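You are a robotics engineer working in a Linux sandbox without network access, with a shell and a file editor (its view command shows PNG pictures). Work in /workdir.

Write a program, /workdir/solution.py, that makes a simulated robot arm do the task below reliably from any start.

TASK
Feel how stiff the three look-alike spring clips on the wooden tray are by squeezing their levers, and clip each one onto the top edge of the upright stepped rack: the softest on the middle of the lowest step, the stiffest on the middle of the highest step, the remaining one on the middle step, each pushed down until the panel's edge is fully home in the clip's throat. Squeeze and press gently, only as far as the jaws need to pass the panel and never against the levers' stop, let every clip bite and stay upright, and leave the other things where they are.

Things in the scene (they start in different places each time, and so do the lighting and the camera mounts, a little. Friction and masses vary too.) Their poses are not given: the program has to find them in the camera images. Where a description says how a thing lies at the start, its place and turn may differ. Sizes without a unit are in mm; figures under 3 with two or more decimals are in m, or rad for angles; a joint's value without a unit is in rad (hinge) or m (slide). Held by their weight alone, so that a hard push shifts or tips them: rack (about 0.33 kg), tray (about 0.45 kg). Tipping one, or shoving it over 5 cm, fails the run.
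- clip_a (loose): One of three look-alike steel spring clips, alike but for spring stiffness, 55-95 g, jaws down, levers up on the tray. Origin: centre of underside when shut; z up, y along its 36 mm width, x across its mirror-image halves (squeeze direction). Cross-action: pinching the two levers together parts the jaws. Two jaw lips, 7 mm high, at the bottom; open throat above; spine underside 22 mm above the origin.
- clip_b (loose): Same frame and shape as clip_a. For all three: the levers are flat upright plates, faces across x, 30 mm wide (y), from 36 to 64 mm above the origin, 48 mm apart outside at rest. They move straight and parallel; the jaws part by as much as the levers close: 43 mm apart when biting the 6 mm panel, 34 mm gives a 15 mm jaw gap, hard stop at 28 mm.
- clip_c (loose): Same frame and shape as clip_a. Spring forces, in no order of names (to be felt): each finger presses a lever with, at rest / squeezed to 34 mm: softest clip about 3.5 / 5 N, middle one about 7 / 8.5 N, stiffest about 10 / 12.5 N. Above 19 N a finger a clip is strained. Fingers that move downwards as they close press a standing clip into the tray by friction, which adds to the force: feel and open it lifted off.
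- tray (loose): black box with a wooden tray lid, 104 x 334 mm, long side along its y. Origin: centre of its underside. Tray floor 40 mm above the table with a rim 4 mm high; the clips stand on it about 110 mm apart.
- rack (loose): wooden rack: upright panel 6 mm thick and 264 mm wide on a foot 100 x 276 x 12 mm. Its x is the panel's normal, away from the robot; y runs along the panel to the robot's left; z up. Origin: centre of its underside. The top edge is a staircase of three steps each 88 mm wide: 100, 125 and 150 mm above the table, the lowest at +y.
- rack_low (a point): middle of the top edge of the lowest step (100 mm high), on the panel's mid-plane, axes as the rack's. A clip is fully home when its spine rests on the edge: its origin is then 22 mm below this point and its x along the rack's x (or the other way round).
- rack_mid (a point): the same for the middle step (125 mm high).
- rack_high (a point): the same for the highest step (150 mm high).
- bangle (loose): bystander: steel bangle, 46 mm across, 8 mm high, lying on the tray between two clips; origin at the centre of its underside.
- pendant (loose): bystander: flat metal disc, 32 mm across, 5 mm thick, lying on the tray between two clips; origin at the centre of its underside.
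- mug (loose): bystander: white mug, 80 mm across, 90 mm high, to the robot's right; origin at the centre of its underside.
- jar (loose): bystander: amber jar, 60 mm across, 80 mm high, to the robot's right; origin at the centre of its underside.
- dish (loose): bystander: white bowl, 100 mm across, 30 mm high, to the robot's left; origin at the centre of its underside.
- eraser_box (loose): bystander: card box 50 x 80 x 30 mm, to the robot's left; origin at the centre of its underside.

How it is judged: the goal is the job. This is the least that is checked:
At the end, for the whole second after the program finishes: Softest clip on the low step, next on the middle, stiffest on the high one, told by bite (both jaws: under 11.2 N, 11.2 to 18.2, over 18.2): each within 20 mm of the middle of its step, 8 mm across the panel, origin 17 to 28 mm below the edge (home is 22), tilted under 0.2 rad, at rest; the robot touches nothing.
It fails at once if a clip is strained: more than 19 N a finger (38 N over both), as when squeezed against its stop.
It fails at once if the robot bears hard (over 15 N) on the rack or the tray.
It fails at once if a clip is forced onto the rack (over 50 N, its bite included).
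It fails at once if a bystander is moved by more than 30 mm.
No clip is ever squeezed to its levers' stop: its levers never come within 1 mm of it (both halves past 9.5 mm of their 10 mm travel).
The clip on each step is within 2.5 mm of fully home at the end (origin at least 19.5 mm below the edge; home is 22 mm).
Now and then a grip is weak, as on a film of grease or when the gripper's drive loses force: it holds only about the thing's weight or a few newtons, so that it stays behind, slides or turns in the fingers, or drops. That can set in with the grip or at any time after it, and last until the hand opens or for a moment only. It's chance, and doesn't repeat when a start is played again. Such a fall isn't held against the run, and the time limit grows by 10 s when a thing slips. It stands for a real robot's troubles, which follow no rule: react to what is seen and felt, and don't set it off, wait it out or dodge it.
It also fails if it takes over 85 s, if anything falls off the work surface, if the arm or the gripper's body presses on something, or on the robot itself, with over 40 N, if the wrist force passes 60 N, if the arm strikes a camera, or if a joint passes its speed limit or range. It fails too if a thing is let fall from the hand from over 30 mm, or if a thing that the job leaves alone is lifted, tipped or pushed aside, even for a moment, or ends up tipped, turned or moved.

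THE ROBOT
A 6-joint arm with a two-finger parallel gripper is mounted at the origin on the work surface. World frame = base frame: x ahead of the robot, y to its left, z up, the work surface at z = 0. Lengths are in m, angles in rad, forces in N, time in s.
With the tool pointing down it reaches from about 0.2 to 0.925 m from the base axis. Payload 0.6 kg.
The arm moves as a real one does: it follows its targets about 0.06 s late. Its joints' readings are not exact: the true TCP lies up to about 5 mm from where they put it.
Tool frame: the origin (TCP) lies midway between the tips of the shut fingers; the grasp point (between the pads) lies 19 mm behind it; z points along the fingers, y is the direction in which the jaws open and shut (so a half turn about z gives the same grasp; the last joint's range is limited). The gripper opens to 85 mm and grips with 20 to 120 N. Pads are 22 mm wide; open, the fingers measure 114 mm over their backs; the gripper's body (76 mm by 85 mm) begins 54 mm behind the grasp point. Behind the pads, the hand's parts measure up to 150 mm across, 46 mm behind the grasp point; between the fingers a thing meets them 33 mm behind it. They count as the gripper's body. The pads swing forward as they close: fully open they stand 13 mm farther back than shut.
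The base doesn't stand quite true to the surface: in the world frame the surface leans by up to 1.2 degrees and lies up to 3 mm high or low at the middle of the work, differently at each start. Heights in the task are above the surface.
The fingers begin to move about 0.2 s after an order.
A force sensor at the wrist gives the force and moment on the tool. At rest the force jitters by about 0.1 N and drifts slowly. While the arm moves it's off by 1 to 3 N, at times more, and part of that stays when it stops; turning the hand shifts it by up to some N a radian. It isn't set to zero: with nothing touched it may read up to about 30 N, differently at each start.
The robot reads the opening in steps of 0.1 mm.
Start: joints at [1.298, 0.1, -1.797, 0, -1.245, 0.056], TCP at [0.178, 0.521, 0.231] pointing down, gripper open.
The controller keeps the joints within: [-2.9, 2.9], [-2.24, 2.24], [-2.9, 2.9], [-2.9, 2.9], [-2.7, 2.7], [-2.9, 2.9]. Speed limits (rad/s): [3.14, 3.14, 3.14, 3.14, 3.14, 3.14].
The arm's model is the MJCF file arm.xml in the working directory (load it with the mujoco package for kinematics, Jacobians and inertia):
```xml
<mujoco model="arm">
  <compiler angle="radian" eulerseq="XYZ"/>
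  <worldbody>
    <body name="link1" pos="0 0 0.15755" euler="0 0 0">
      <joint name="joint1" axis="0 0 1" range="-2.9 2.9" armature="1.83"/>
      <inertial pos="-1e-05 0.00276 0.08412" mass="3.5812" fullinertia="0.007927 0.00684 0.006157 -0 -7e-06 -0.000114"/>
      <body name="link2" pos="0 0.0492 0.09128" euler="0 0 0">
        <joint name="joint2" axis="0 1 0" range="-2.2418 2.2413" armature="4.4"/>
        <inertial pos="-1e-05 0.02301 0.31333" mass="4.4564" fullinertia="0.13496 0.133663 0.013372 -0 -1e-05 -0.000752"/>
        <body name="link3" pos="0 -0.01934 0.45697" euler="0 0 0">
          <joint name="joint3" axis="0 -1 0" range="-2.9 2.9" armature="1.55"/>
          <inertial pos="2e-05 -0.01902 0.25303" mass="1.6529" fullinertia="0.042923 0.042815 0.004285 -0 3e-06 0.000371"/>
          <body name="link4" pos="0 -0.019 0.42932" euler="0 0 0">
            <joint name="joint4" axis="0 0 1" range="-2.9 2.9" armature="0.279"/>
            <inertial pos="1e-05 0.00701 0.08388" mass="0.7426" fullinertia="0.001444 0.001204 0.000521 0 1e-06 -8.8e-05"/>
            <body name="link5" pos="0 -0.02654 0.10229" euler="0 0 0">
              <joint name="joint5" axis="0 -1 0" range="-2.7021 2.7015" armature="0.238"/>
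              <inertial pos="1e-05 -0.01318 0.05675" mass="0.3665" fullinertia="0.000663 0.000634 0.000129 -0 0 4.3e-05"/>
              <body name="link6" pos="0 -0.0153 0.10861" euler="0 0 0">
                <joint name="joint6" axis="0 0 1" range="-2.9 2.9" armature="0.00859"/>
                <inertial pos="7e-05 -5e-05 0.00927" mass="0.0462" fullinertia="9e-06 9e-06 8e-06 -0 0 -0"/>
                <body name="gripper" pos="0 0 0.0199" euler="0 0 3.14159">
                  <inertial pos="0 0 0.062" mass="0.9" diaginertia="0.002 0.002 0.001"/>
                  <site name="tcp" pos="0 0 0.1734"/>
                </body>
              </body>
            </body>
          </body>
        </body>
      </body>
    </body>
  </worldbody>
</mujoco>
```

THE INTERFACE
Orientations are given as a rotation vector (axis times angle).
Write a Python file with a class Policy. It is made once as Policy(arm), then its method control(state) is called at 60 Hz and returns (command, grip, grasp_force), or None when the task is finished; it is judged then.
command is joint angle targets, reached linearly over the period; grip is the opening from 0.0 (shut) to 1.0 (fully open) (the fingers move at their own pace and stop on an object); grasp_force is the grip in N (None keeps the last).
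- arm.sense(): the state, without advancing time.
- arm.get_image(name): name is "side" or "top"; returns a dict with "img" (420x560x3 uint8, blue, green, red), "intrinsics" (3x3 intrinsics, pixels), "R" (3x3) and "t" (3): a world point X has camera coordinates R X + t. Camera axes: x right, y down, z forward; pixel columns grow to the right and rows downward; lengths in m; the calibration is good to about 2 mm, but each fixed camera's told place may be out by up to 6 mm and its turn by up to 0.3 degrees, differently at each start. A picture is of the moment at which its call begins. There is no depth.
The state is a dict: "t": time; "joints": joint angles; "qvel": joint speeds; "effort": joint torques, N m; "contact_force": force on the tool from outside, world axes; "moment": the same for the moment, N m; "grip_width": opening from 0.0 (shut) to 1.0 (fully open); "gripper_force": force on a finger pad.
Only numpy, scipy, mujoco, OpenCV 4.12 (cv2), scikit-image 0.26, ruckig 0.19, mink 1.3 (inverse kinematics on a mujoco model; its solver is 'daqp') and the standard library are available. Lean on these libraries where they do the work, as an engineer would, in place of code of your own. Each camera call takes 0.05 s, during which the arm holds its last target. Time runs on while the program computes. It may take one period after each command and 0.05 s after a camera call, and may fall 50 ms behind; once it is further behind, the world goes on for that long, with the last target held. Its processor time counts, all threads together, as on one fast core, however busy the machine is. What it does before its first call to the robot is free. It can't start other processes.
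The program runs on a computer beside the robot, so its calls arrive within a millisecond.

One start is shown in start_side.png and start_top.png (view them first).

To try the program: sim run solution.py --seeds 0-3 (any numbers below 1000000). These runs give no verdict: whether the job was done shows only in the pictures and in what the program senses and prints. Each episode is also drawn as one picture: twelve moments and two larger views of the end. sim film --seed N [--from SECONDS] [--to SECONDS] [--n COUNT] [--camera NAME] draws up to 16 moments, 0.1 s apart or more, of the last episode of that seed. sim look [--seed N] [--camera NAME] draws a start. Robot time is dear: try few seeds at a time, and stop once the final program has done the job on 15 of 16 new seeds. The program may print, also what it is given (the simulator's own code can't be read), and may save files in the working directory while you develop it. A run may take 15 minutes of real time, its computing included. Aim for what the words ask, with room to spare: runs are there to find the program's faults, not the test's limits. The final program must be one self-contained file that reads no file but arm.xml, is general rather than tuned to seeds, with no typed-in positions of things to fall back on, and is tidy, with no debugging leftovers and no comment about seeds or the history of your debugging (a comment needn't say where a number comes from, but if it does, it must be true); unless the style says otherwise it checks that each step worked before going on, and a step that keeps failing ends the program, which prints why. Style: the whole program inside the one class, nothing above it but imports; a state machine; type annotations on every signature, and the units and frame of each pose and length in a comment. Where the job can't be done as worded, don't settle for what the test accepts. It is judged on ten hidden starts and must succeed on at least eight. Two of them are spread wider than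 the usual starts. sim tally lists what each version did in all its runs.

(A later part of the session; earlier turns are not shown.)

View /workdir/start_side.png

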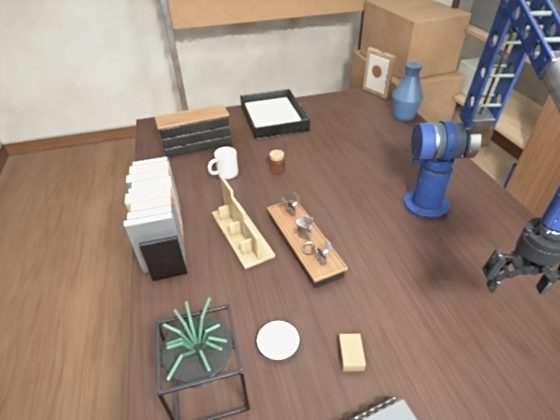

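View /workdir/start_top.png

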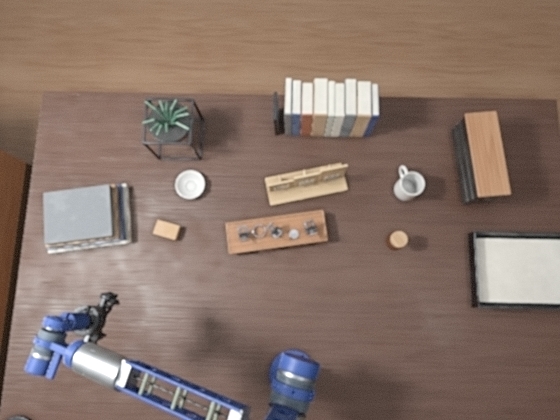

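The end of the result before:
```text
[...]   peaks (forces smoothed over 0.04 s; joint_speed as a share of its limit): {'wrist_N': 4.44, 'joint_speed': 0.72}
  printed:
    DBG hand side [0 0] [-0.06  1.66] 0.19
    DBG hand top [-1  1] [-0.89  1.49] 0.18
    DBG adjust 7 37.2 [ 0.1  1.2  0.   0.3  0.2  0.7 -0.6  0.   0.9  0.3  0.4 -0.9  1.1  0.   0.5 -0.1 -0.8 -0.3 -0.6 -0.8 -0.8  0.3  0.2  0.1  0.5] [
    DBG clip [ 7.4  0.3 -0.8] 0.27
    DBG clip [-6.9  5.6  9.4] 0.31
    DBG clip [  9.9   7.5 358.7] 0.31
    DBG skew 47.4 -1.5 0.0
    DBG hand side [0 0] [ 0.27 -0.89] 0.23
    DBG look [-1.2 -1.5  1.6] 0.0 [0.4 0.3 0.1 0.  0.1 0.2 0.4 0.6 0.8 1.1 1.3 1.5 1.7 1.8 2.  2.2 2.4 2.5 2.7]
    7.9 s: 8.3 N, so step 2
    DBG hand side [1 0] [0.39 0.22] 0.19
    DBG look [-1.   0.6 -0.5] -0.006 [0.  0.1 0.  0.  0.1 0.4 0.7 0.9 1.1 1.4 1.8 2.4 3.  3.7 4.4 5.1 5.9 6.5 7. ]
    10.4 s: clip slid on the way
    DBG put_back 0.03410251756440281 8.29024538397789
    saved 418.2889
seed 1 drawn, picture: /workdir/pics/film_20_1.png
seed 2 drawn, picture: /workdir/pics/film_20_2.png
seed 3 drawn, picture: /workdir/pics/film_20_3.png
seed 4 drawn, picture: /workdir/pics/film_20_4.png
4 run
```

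```bash
cd /workdir; python3 - <<'E'
import sys;sys.path.insert(0,'dev');from ed import Ed
e=Ed()
e.rep('''"press": self._press, "release": self._release,''','''"press": self._press, "bite": self._bite, "regrip": self._regrip,''')
e.rep('''        if abs(self._look_at_hand()[1]) > 0.005:''','''        if self._look_at_hand()[1]:''')
e.rep('''        error, slide, picture = self._look_at_hand()
        if not self._holding() or abs(slide) > 0.005:
            return self._retry("clip slid on the way", "put_back")
''','''        error, slid, picture = self._look_at_hand()
        if slid or not self._holding():
            return self._retry("clip slid on the way", "regrip")
''')
e.rep('''        return np.linalg.pinv(slopes.T) @ shift, slides[np.argmin(costs)], picture''','''        slid = min(costs[slides > 0.005]) < min(costs[slides < 0.005]) - 0.8
        return np.linalg.pinv(slopes.T) @ shift, slid, picture''')
e.rep('''costs = [self._misfit(window, self._apply(self.hand, np.r_[self.hand_solid, load - [0, 0, slide]]), shift, self.dark_blocks)
                 for slide in slides]''','''costs = np.array([self._misfit(window, self._apply(self.hand, np.r_[self.hand_solid, load - [0, 0, slide]]), shift, self.dark_blocks)
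                 for slide in slides])''')
e.fn('_press','''
    def _press(self) -> Steps:
        """Lowers the open clip until its spine is felt on the edge."""
        home = self._over_step(-self.THROAT_DEPTH)
        yield from self._wait(0.1)
        touched = False
        if self._height_over(home) > 0.006:
            touched = yield from self._descend(self._height_over(home) - 0.005, 0.016, loaded=True)
        if not touched and self._holding():
            touched = yield from self._descend(self._height_over(home) + 0.006, 0.006, loaded=True)
        short = self._height_over(home)
        print("DBG short", round(short * 1e3, 1), touched)
        if not self._holding():
            return self._retry("grip failed while pressing", "regrip")
        if not touched:
            return self._retry("edge not felt", "regrip")
        if short > self.THROAT_DEPTH - 0.006:
            yield from self._move(self._raised(self.hand, self.HOVER), 0.05)
            if self.tries.get("jaws missed the panel") == 1:
                self.tries["jaws missed the panel"] += 1
                return self._retry("clip may have shifted in the fingers", "put_back")
            return self._retry("jaws missed the panel", "line_up")
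        if short > 0.004:
            return self._retry("clip shifted in the fingers", "put_back")
        return "bite"
''')
e.fn('_release','''
    def _bite(self) -> Steps:
        """Lets the clip bite: on the panel its levers stop short of the pads."""
        yield from self._set_opening(self.HOLD_OPENING, 0.02)
        if self.state["gripper_force"] > 0.2:
            return self._retry("clip doesn't bite", "put_back")
        yield from self._let_go()
        self.filled.append(self.step)
        return "choose"

    def _regrip(self) -> Steps:
        """After a slip at the rack: takes a fresh hold if the clip is on the panel."""
        yield from self._set_opening(self.HOLD_OPENING, 0.03)
        if self.state["gripper_force"] > 0.2:
            return "put_back"
        yield from self._set_opening(0.060, 0.08)
        grip = self._over_step(0.004 - self.THROAT_DEPTH)
        yield from self._move(self._raised(self.hand, -self._height_over(grip)), 0.05)
        yield from self._set_opening(0.046, 0.08, settle=0)
        yield from self._set_opening(self.PASS_OPENING, 0.025)
        if self.state["gripper_force"] < 0.2:
            yield from self._let_go()
            return "search"
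        return "press"
''')
e.fn('_put_back','''
    def _put_back(self) -> Steps:
        """Stands the clip on the tray again, to take a fresh hold of it."""
        print("DBG put_back", self._width(), self.state["gripper_force"])
        grip = self._raised(self.clip, self.GRIP_HEIGHT)
        if np.linalg.norm(self.hand[:3, 3] - grip[:3, 3]) > 0.04:
            yield from self._travel(self._raised(grip, 0.036), loaded=True, firm=False)
        yield from self._set_opening(self.HOLD_OPENING, 0.04)
        if self.state["gripper_force"] < 0.2:
            yield from self._let_go()
            return "search"
        yield from self._descend(self._height_over(grip) + 0.003, 0.015)
        yield from self._set_opening(0.060, 0.05)
        yield from self._move(grip, 0.05)
        self.last_turn = 0.0
        return "pinch"
''')
e.rep('''def _travel(self, goal: np.ndarray, loaded: bool = False)''','''def _travel(self, goal: np.ndarray, loaded: bool = False, firm: bool = True)''')
e.rep('''            if not loaded or self._holding():
''','''            if not loaded or (self._holding() if firm else self.state["gripper_force"] > 0.2):
''')
e.rep('''(yield from self._descend(grip, 0.05, 6.0))''','''(yield from self._descend(0.048, 0.05, 6.0))''')
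e.rep('''    def _descend(self, goal: np.ndarray, speed''','''    def _descend(self, depth: float, speed''')
e.rep('"""Creeps (m/s) to a pose (world); True','"""Creeps down (m/s) by depth (m); True')
e.rep('''        count = int(np.linalg.norm(goal[:3, 3] - start[:3, 3]) / (speed * self.PERIOD)) + 1
''','''        count = int(abs(depth) / (speed * self.PERIOD)) + 1
''')
e.rep("self.hand = self._between(start, goal, share)\n            yield\n            forces","self.hand = self._raised(start, -share * depth)\n            yield\n            forces")
e.rep('''    def _parked(self)''','''    def _height_over(self, pose: np.ndarray) -> float:
        """How far (m) the hand is above a pose (world)."""
        return (self.hand[:3, 3] - pose[:3, 3]) @ self.table[:3, 2]

    def _parked(self)''')
e.rep("LEVER_SPAN = 0.048","LEVER_SPAN = 0.048")
e.rep("skew = (touch - self.LEVER_SPAN)","skew = (touch + 0.0004 - self.LEVER_SPAN)")
e.rep("MAX_SKEW = 0.06 ","MAX_SKEW = 0.07 ")
e.save()
E
cat solution.py dev/hook.py > dev/t.py; sim run dev/t.py --seeds 5-12 | cut -c1-130 > /tmp/o.txt; grep -v -e agree -e "stop " -e "hand side" -e look -e adjust -e "hand top" /tmp/o.txt; grep look /tmp/o.txt | cut -c1-36 | paste - - - -
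```

```text
seed 5: ran (46.43 s, 1.23 s of it while the program computed)
  peaks (forces smoothed over 0.04 s; joint_speed as a share of its limit): {'wrist_N': 5.02, 'joint_speed': 0.72}
  printed:
    DBG clip [-10.2   7.1 348.3] 0.29
    DBG clip [-1.4  7.3 11. ] 0.29
    DBG clip [ -1.8   0.6 341.9] 0.32
    DBG skew 47.9 0.7 0.0
    7.7 s: 8.3 N, so step 2
    DBG rack [ 0.  -0.1  0.6]
    DBG short -0.2 True
    DBG skew 47.4 -0.4 0.0
    21.6 s: 12.2 N, so step 3
    DBG rack [ 0.3 -0.   2.7]
    DBG short -0.1 True
    DBG skew 48.3 1.8 0.0
    35.5 s: 4.8 N, so step 1
    DBG rack [ 0.3 -0.1  5.5]
    DBG short -0.5 True
    All three clips are home.
    saved 428.6871
seed 6: ran (49.47 s, 1.17 s of it while the program computed)
  peaks (forces smoothed over 0.04 s; joint_speed as a share of its limit): {'wrist_N': 5.13, 'joint_speed': 0.72}
  printed:
    DBG clip [ 4.2 -4.5 13. ] 0.33
    DBG clip [-9.3  7.6 -1.8] 0.31
    DBG clip [-7.9 -3.4 15.9] 0.32
    DBG skew 47.9 0.7 0.0
    7.9 s: 8.3 N, so step 2
    DBG rack [-0.2 -0.5 -3. ]
    DBG short -1.8 True
    DBG skew 47.9 0.7 0.0
    21.7 s: 4.7 N, so step 1
    DBG rack [-0.3 -0.8 -4.4]
    DBG short -2.4 True
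    DBG skew 49.7 5.4 0.0
    35.9 s: clip askew between the pads
    DBG skew 47.4 -0.4 -5.4
    38.0 s: 12.2 N, so step 3
    DBG rack [-0.  -0.5 -1.3]
    DBG short -2.7 True
    46.0 s: clip doesn't bite
    DBG put_back 0.04547002341920375 0.39665347896516323
    saved 423.0544
seed 7: ran (47.67 s, 1.23 s of it while the program computed)
  peaks (forces smoothed over 0.04 s; joint_speed as a share of its limit): {'wrist_N': 5.07, 'joint_speed': 0.72}
  printed:
    DBG clip [ 6.1 -1.2  0.7] 0.31
    DBG clip [ -4.3  -0.6 168.7] 0.25
    DBG clip [11.   4.8 -4.6] 0.22
    DBG skew 47.4 -0.4 0.0
    8.1 s: 12.2 N, so step 3
    DBG rack [ 0.  -0.1  0.3]
    DBG short -0.5 True
    DBG skew 48.6 2.5 0.0
    21.8 s: 4.9 N, so step 1
    DBG rack [-0.2 -0.1 -0.1]
    DBG short 0.4 True
    DBG skew 48.6 2.5 0.0
    36.4 s: 8.5 N, so step 2
    DBG rack [-0.2 -0.1  1.2]
    DBG short 0.4 True
    44.0 s: clip doesn't bite
    DBG put_back 0.04547002341920375 0.540117658674717
    saved 406.2242
seed 8: ran (33.12 s, 1.09 s of it while the program computed)
  peaks (forces smoothed over 0.04 s; joint_speed as a share of its limit): {'wrist_N': 5.2, 'joint_speed': 0.72}
  printed:
    DBG clip [ -7.6  -0.1 364.1] 0.21
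    DBG clip [ -5.6  -3.7 352.6] 0.26
    DBG clip [-4.3  2.5 -0.7] 0.3
    DBG skew 47.4 -0.4 0.0
    7.8 s: 4.7 N, so step 1
    DBG rack [-0.1 -0.8 -2.5]
    DBG short -2.3 True
    DBG skew 47.9 0.7 0.0
    21.9 s: 8.3 N, so step 2
    DBG rack [-0.1 -0.3 -2.5]
    DBG short -2.2 True
    29.6 s: clip doesn't bite
    DBG put_back 0.04547002341920375 0.5858318880200386
    saved 417.2281
seed 9: ran (19.05 s, 1.02 s of it while the program computed)
  peaks (forces smoothed over 0.04 s; joint_speed as a share of its limit): {'wrist_N': 5.22, 'joint_speed': 0.72}
  printed:
    DBG clip [-12.    2.1  -0.2] 0.3
    DBG clip [-9.7  5.8  6.8] 0.27
    DBG clip [ -3.9   3.9 344.1] 0.27
    DBG skew 47.9 0.7 0.0
    8.1 s: 12.2 N, so step 3
    DBG rack [0.  0.2 1.5]
    DBG short -0.5 True
    15.6 s: clip doesn't bite
    DBG put_back 0.04547002341920375 0.5672701075673103
    saved 437.8687
seed 10: ran (20.43 s, 0.97 s of it while the program computed)
  peaks (forces smoothed over 0.04 s; joint_speed as a share of its limit): {'wrist_N': 4.61, 'joint_speed': 0.72}
  printed:
    DBG clip [ -1.6   5.1 271.1] 0.32
    DBG clip [ 2.5  4.6 13.3] 0.41
    DBG clip [-6.   4.  14.8] 0.41
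    DBG skew 47.9 0.7 0.0
    8.6 s: 8.3 N, so step 2
    DBG rack [ 0.  -0.4  2.1]
    DBG short -3.0 True
    17.0 s: clip doesn't bite
    DBG put_back 0.04547002341920375 0.35586951300501823
    saved 427.8823
seed 11: ran (45.9 s, 1.3 s of it while the program computed)
  peaks (forces smoothed over 0.04 s; joint_speed as a share of its limit): {'wrist_N': 6.83, 'joint_speed': 0.72}
  printed:
    DBG clip [9.2 1.1 0.6] 0.33
    DBG clip [ 2.9 -3.2  8.2] 0.36
    DBG clip [ 3.5 -0.1  2.5] 0.24
    DBG skew 47.9 0.7 0.0
    8.2 s: 8.4 N, so step 2
    DBG rack [-0.1 -0.2 -0. ]
    DBG short 2.1 True
    DBG skew 47.9 0.7 0.0
    21.5 s: 12.2 N, so step 3
    DBG rack [ 0.  -0.2  0.5]
    DBG short 2.1 True
    DBG skew 47.9 0.7 0.0
    35.1 s: 4.7 N, so step 1
    DBG rack [ 0.2 -0.1  8.3]
    DBG short 1.2 True
    All three clips are home.
    saved 439.0140
seed 12: ran (45.08 s, 1.35 s of it while the program computed)
  peaks (forces smoothed over 0.04 s; joint_speed as a share of its limit): {'wrist_N': 4.67, 'joint_speed': 0.72}
  printed:
    DBG clip [ 7.2  4.9 -3.2] 0.29
    DBG clip [ -6.9  -0.9 337. ] 0.35
    DBG clip [-1.4  6.4  0. ] 0.26
    DBG skew 47.9 0.7 0.0
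    7.7 s: 12.2 N, so step 3
    DBG rack [-0.  -0.2  2.2]
    DBG short 2.4 True
    DBG skew 47.9 0.7 0.0
    21.8 s: 4.7 N, so step 1
    DBG rack [-0.9 -0.2 11.2]
    DBG short 0.9 True
    DBG skew 47.4 -0.4 0.0
    34.9 s: 8.3 N, so step 2
    DBG rack [-0.2  0.3  5.3]
    DBG short 0.6 True
    All three clips are home.
    saved 423.3627
seed 5 drawn, picture: /workdir/pics/film_28_5.png
seed 6 drawn, picture: /workdir/pics/film_28_6.png
seed 7 drawn, picture: /workdir/pics/film_28_7.png
seed 8 drawn, picture: /workdir/pics/film_28_8.png
seed 9 drawn, picture: /workdir/pics/film_28_9.png
seed 10 drawn, picture: /workdir/pics/film_28_10.png
seed 11 drawn, picture: /workdir/pics/film_28_11.png
seed 12 drawn, picture: /workdir/pics/film_28_12.png
8 run
    DBG look [-0.8  0.4  0. ] 0.0 [0	    DBG look [ 0.9  0.9 -1.2] -0.006	    DBG look [-2.  -0.1  0.8] 0.004 	    DBG look [ 1.5  0.4 -0.8] 0.002 
    DBG look [ 0.6  0.3 -0.5] -0.004	    DBG look [ 0.8 -0.4  0.4] -0.004	    DBG look [ 0.8 -0.9  0.6] 0.002 	    DBG look [ 1.2  0.  -0.2] -0.002
    DBG look [ 0.5 -0.6  0.4] 0.002 	    DBG look [ 0.5 -0.3  0.3] -0.006	    DBG look [ 1.8 -1.9  1.6] 0.0 [0	    DBG look [ 2.  -0.1 -0.1] 0.0 [0
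    DBG look [ 0.7 -1.9  1.5] 0.002 	    DBG look [ 1.5  1.3 -1.5] 0.0 [0	    DBG look [ 2.1  0.6 -1.1] 0.0 [0	    DBG look [ 0.4 -0.5  0.4] -0.002
    DBG look [ 2.7 -0.4 -0. ] 0.0 [0	    DBG look [ 2.   0.2 -0.3] -0.002	    DBG look [-0.6 -1.8  1.7] 0.004 	    DBG look [-1.5  1.  -1. ] 0.0 [0
    DBG look [-0.7 -0.6  0.8] 0.004 	    DBG look [-0.6  1.6 -2.1] 0.0 [0	    DBG look [ 0.4  0.1 -0.2] -0.002	    DBG look [ 0.7  1.2 -1.7] 0.0 [0
    DBG look [ 1.3 -5.9  5.3] 0.01 [	    DBG look [ 0.9  0.9 -1.5] 0.008 	    DBG look [-0.1 -0.9  1. ] -0.002	    DBG look [ 1.3  1.  -1.3] -0.002
    DBG look [ 0.4 -1.1  1.1] 0.0 [0	    DBG look [ 1.8  0.8 -1.4] -0.004	    DBG look [ 1.6 -1.3  1.1] -0.006	    DBG look [ 1.3 -0.4  0.4] -0.006
    DBG look [ 0.3 -0.4  0.2] 0.006 	    DBG look [ 3.9  0.7 -1.7] 0.0 [1	    DBG look [ 1.5  0.9 -1.3] -0.002	    DBG look [ 2.7  0.8 -1.2] 0.0 [0
    DBG look [ 0.3  0.6 -0.7] 0.002 	    DBG look [ 3.5  1.  -1.9] -0.006
```

```bash
cd /workdir; cat > dev/bite.py <<'E'
import pickle,sys,glob,os,numpy as np
for f in sorted(glob.glob('data/r_*'),key=os.path.getmtime)[-int(sys.argv[1]):]:
    log,pics,keep=pickle.load(open(f,'rb'));print(f)
    F=np.array([l['gripper_force'] for l in log]);W=np.array([l['grip_width']*85 for l in log]);C=np.array([l['contact_force'] for l in log]);O=np.array([l['opening']*1e3 for l in log])
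    n=keep['rack'][:3,0]
    for i in range(1,len(F)-60):
        if W[i-1]<34.6<=W[i] and F[i]>1:
            ks=range(i,i+40,3);b=C[i-12:i].mean(0);z=C[i-80:i-50,2].mean()
            print(' t%.0f'%log[i]['t'],'w',' '.join('%4.1f'%W[k] for k in ks),'| F',' '.join('%4.1f'%F[k] for k in ks[7:]))
            print('     x',' '.join('%4.1f'%((C[k:k+3].mean(0)-b)@n) for k in ks),'| z',' '.join('%4.1f'%(C[k,2]-z) for k in ks[::2]))
E
python3 dev/bite.py 8
```

View /workdir/pics/film_28_11.png

```text
data/r_417.2281.pkl
 t15 w 34.8 35.8 36.8 37.8 38.7 39.7 40.8 41.8 42.7 43.6 44.6 45.5 45.5 45.5 | F  4.0  1.4  0.3  0.2  0.0  0.2  0.1
     x  0.1 -0.1 -0.0  0.1  0.1  0.1  0.0  0.9  0.7  0.4  0.1  0.3  0.5  0.3 | z  3.2  4.1  4.0  4.5  2.4  0.9  1.1
 t29 w 34.9 35.8 36.9 37.9 38.9 39.9 40.8 41.8 42.8 43.6 44.6 45.5 45.5 45.5 | F  6.8  3.0  0.7  0.6  0.5  0.6  0.6
     x  0.1  0.1 -0.1 -0.0 -0.1 -0.0  0.8  1.8  1.3  1.3  0.9  1.3  1.4  1.3 | z  4.7  5.1  6.0  5.9  2.8  1.5  1.7
data/r_428.6871.pkl
 t15 w 34.9 35.8 36.9 37.9 38.9 39.9 40.8 41.8 42.8 43.6 44.6 45.5 45.5 45.5 | F  6.5  2.2  0.0  0.0  0.0  0.0  0.0
     x  0.0  0.0  0.0  0.0 -0.0 -0.5 -1.7 -1.2 -0.0  0.3 -0.1 -0.1 -0.0 -0.1 | z  2.8  3.3  3.8  4.9  2.9  0.8  0.6
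 t28 w 34.9 35.9 36.9 37.9 38.9 39.9 40.8 41.8 42.8 43.6 44.6 45.5 45.5 45.5 | F 10.3  2.2  0.0  0.0  0.0  0.0  0.0
     x -0.2 -0.2 -0.2 -0.3 -0.4 -0.3 -0.4  0.3  0.4 -0.0  0.0  0.0  0.2  0.2 | z  2.8  3.6  3.8  4.1  2.8  0.6  0.3
 t43 w 34.8 35.8 36.8 37.8 38.7 39.7 40.8 41.8 42.7 43.6 44.6 45.5 45.5 45.5 | F  3.5  1.5  0.0  0.0  0.0  0.0  0.0
     x -0.1 -0.1  0.1 -0.1  0.2 -0.1 -0.5 -0.3  0.3  0.2  0.3  0.1  0.1  0.1 | z  4.2  5.1  5.4  5.6  3.2  0.7  0.4
data/r_406.2242.pkl
 t15 w 34.9 35.9 36.9 37.9 38.9 39.9 40.8 41.8 42.8 43.6 44.6 45.5 45.5 45.5 | F  8.6  2.8  0.3  0.3  0.1  0.2  0.2
     x  0.1  0.1  0.0  0.2  0.2  0.3  1.6  1.4  1.6  1.3  0.7  0.8  0.7  0.6 | z  5.0  5.6  6.2  5.5  4.2  1.7  1.3
 t29 w 34.8 35.8 36.8 37.8 38.7 39.7 40.8 41.8 42.8 43.6 44.6 45.5 45.5 45.5 | F  3.5  2.5  0.3  0.1  0.1  0.1  0.1
     x -0.1 -0.1  0.1  0.2  0.1  0.0  0.5  1.3  1.1  0.8  0.4  0.4  0.6  0.5 | z  3.2  4.0  4.5  4.7  2.4  1.0  1.0
 t43 w 34.9 35.9 36.9 37.9 38.9 39.9 40.8 41.8 42.8 43.6 44.6 45.5 45.5 45.5 | F  6.3  3.6  0.7  0.4  0.4  0.5  0.5
     x  0.0  0.2 -0.0  0.1  1.0  2.0  2.7  2.3  1.8  1.4  1.1  1.1  1.3  1.2 | z  3.2  4.1  4.0  3.0  2.5  1.3  1.9
data/r_423.0544.pkl
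 t15 w 34.9 35.8 36.9 37.9 38.9 39.9 40.8 41.8 42.8 43.6 44.6 45.5 45.5 45.5 | F  6.9  4.2  0.3  0.2  0.1  0.1  0.1
     x  0.1 -0.1 -0.1 -0.1  0.0  0.1  0.4  1.9  1.0  0.5  0.3  0.5  0.4  0.6 | z  3.6  4.3  4.8  5.1  3.9  1.3  0.9
 t29 w 34.8 35.8 36.8 37.8 38.7 39.7 40.8 41.8 42.8 43.6 44.6 45.5 45.5 45.5 | F  4.0  2.6  0.1  0.1  0.0  0.0  0.0
     x  0.1  0.1 -0.1 -0.2 -0.2  0.0 -0.0  0.8  0.5  0.2  0.1  0.0  0.1  0.1 | z  3.1  3.5  4.1  4.2  2.9  0.8  0.8
 t45 w 34.9 35.9 36.9 37.9 38.9 39.9 40.8 41.8 42.8 43.6 44.6 45.5 45.5 45.5 | F  9.3  3.0  0.6  0.4  0.3  0.4  0.4
     x -0.2  0.0  0.1  0.2  0.0 -0.0  0.8  0.9  1.6  0.7  0.5  1.0  1.1  1.0 | z  4.8  5.3  6.1  5.9  4.6  1.6  1.4
data/r_437.8687.pkl
 t15 w 34.9 35.9 36.9 37.9 38.9 39.9 40.8 41.8 42.8 43.6 44.6 45.5 45.5 45.5 | F  6.8  2.9  0.8  0.5  0.5  0.6  0.6
     x  0.2  0.1 -0.0  0.1  0.5  1.6  2.7  1.7  1.4  1.4  0.7  1.2  1.4  1.3 | z  5.1  5.6  6.1  4.6  3.9  1.7  1.8
data/r_427.8823.pkl
 t16 w 34.9 35.8 36.9 37.9 38.9 39.9 40.8 41.8 42.8 43.6 44.6 45.5 45.5 45.5 | F  6.1  2.0  0.6  0.4  0.3  0.4  0.4
     x -0.1 -0.0 -0.0  0.4  1.6  2.1  2.0  1.6  1.1  1.1  0.7  0.8  0.9  0.9 | z  4.0  4.5  3.7  4.0  3.5  1.4  1.4
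data/r_439.0140.pkl
 t14 w 34.9 35.8 36.9 37.9 38.9 39.9 40.8 41.8 42.8 43.6 44.6 45.5 45.5 45.5 | F  6.4  3.0  0.2  0.0  0.0  0.0  0.0
     x  0.0  0.0  0.1  0.0  0.1 -1.4 -1.9 -1.8 -0.6 -0.0  0.4  0.3  0.1  0.2 | z  3.3  4.2  4.5  5.0  3.6  1.0  0.7
 t28 w 34.9 35.9 36.9 37.9 38.9 39.9 40.8 41.8 42.8 43.6 44.6 45.5 45.5 45.5 | F  8.8  2.0  0.0  0.0  0.0  0.0  0.0
     x -0.1 -0.0  0.0 -1.2 -2.0 -1.8 -1.8  0.0  0.3  0.2 -0.0  0.1  0.0  0.1 | z  4.9  5.7  7.3  7.0  3.0  0.2  0.6
 t42 w 34.8 35.8 36.8 37.8 38.7 39.7 40.8 41.8 42.8 43.6 44.6 45.5 45.5 45.5 | F  4.1  2.0  0.0  0.0  0.0  0.0  0.0
     x  0.0  0.0  0.1  0.2  0.3  0.2  0.1 -0.1 -0.3 -0.3 -0.1  0.1  0.2  0.2 | z  4.2  5.2  5.5  6.0  2.8  0.4  0.7
data/r_423.3627.pkl
 t14 w 34.9 35.9 36.9 37.9 38.9 39.9 40.8 41.8 42.8 43.6 44.6 45.5 45.5 45.5 | F  7.5  2.0  0.0  0.0  0.0  0.0  0.0
     x  0.0  0.1 -0.0 -0.0  0.0 -0.0 -1.4  0.1  0.3  0.1  0.2  0.2  0.3  0.2 | z  3.4  4.1  4.3  5.4  2.9  0.5  0.8
 t28 w 34.8 35.8 36.8 37.8 38.7 39.7 40.7 41.8 42.7 43.6 44.6 45.5 45.5 45.5 | F  3.3  1.4  0.1  0.0  0.0  0.0  0.0
     x  0.0  0.1  0.1  0.1  0.1  0.0  0.9  0.9  0.7  0.0  0.1  0.3  0.2  0.2 | z  2.9  3.7  3.9  3.5  2.3  0.2  0.7
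 t41 w 34.9 35.8 36.9 37.9 38.9 39.9 40.8 41.8 42.8 43.6 44.6 45.5 45.5 45.5 | F  6.8  2.2  0.1  0.0  0.0  0.0  0.0
     x  0.2  0.0 -0.0 -0.1  0.0  0.1  0.6  1.2  1.1  1.1  0.4  0.2  0.2  0.1 | z  3.1  3.7  4.1  4.7  3.1  0.4  0.5
```

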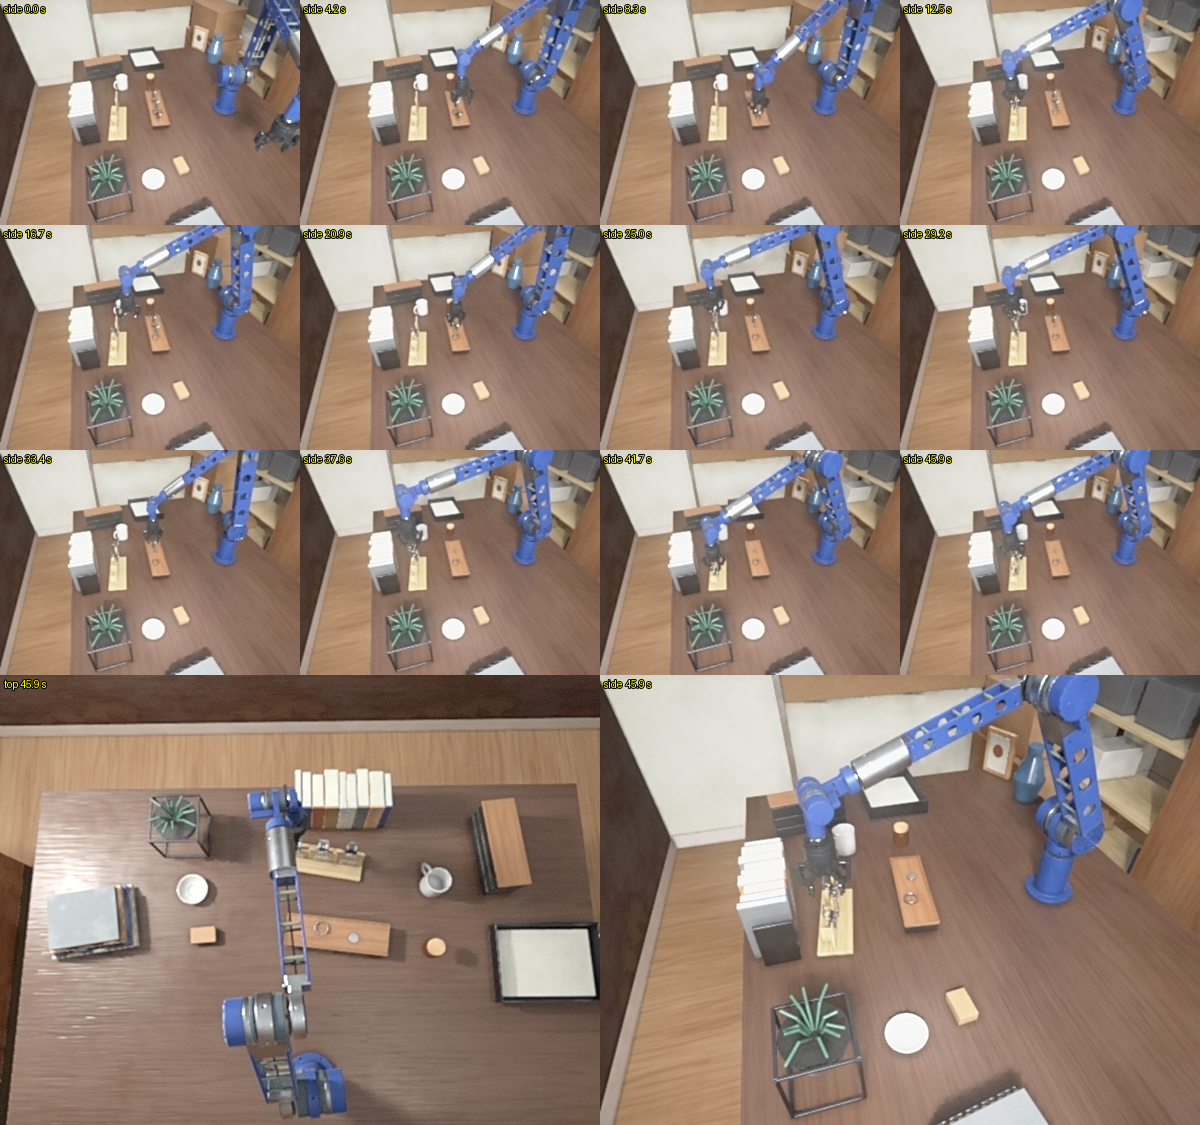

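```bash
cd /workdir; cat solution.py dev/hook.py > dev/t.py; cat >> dev/t.py <<'E'
    def _survey(s):
        s.start=s.hand
        return (yield from super()._survey())
    def _look_at_hand(s): return np.zeros(3),False,None
    def _carry(s):
        n=(12,30,62)[len(s.waiting)]+int(s.tray[0,3]*1e4)%12
        g=s._travel(s._over_step(s.HOVER))
        for i,_ in enumerate(g):
            if i==n: s.opening=.07
            yield
        yield from s._move(s._raised(s.hand,.1))
        if not s.waiting:
            yield from s._move(s.start);yield from s._wait(.2);s._take_pictures(s.CAMERAS,2);return 'end'
        return 'choose'
E
sim run dev/t.py --seeds 20-22 | grep -v DBG; cat > dev/endv.py <<'E'
from hv import *
L=[]
for f in sorted(glob.glob('data/r_*'),key=os.path.getmtime)[-int(sys.argv[1]):]:
    P,log,pics=restore(f)
    for n in('side','top'):
        o=np.int32(P._project(P.cameras[n],(P.tray[:3,3]+P.rack[:3,3])/2+[0,0,.04]))-(90,75)
        L.append(cv2.resize(pics[-1]['pics'][n][o[1]:o[1]+150,o[0]:o[0]+180],None,fx=4,fy=4,interpolation=cv2.INTER_CUBIC))
cv2.imwrite('/tmp/a.png',grid(L,2))
E
python3 dev/endv.py 3
```

View /tmp/a.png

```text
seed 20: ran (32.48 s, 1.03 s of it while the program computed)
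  peaks (forces smoothed over 0.04 s; joint_speed as a share of its limit): {'wrist_N': 3.52, 'joint_speed': 0.72}
  printed:
    8.3 s: 12.3 N, so step 3
    16.1 s: 8.3 N, so step 2
    24.6 s: 4.8 N, so step 1
    saved 423.2526
seed 21: ran (29.77 s, 1.07 s of it while the program computed)
  peaks (forces smoothed over 0.04 s; joint_speed as a share of its limit): {'wrist_N': 3.4, 'joint_speed': 0.72}
  printed:
    8.2 s: 8.3 N, so step 2
    15.4 s: 4.8 N, so step 1
    23.4 s: 12.3 N, so step 3
    saved 428.8035
seed 22: ran (30.46 s, 1.07 s of it while the program computed)
  peaks (forces smoothed over 0.04 s; joint_speed as a share of its limit): {'wrist_N': 2.13, 'joint_speed': 0.72}
  printed:
    8.4 s: 12.2 N, so step 3
    15.8 s: 4.7 N, so step 1
    24.2 s: 8.3 N, so step 2
    saved 431.8582
seed 20 drawn, picture: /workdir/pics/film_31_20.png
seed 21 drawn, picture: /workdir/pics/film_31_21.png
seed 22 drawn, picture: /workdir/pics/film_31_22.png
3 run
```

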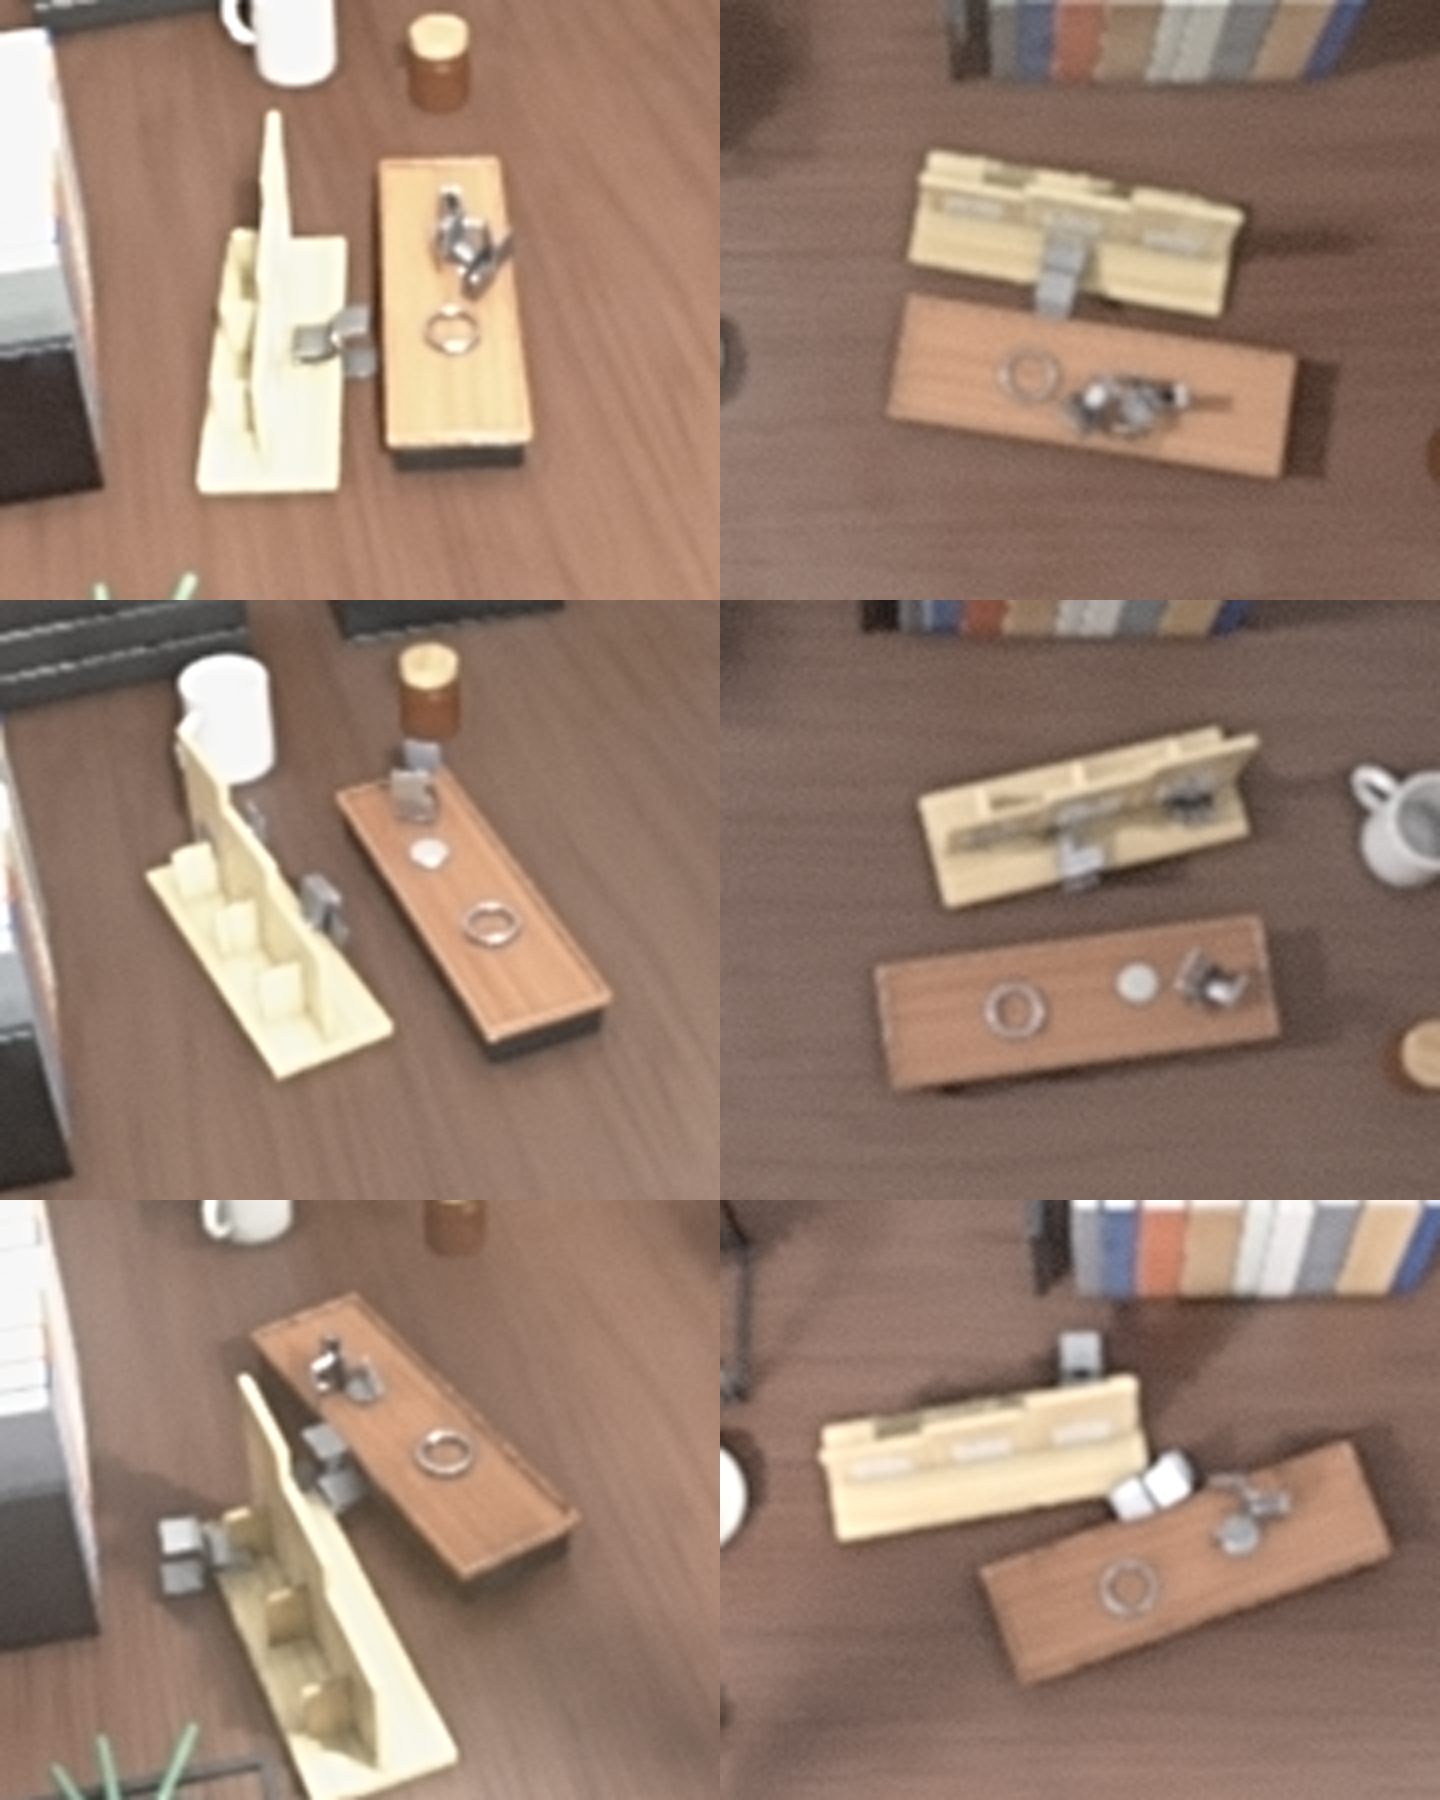

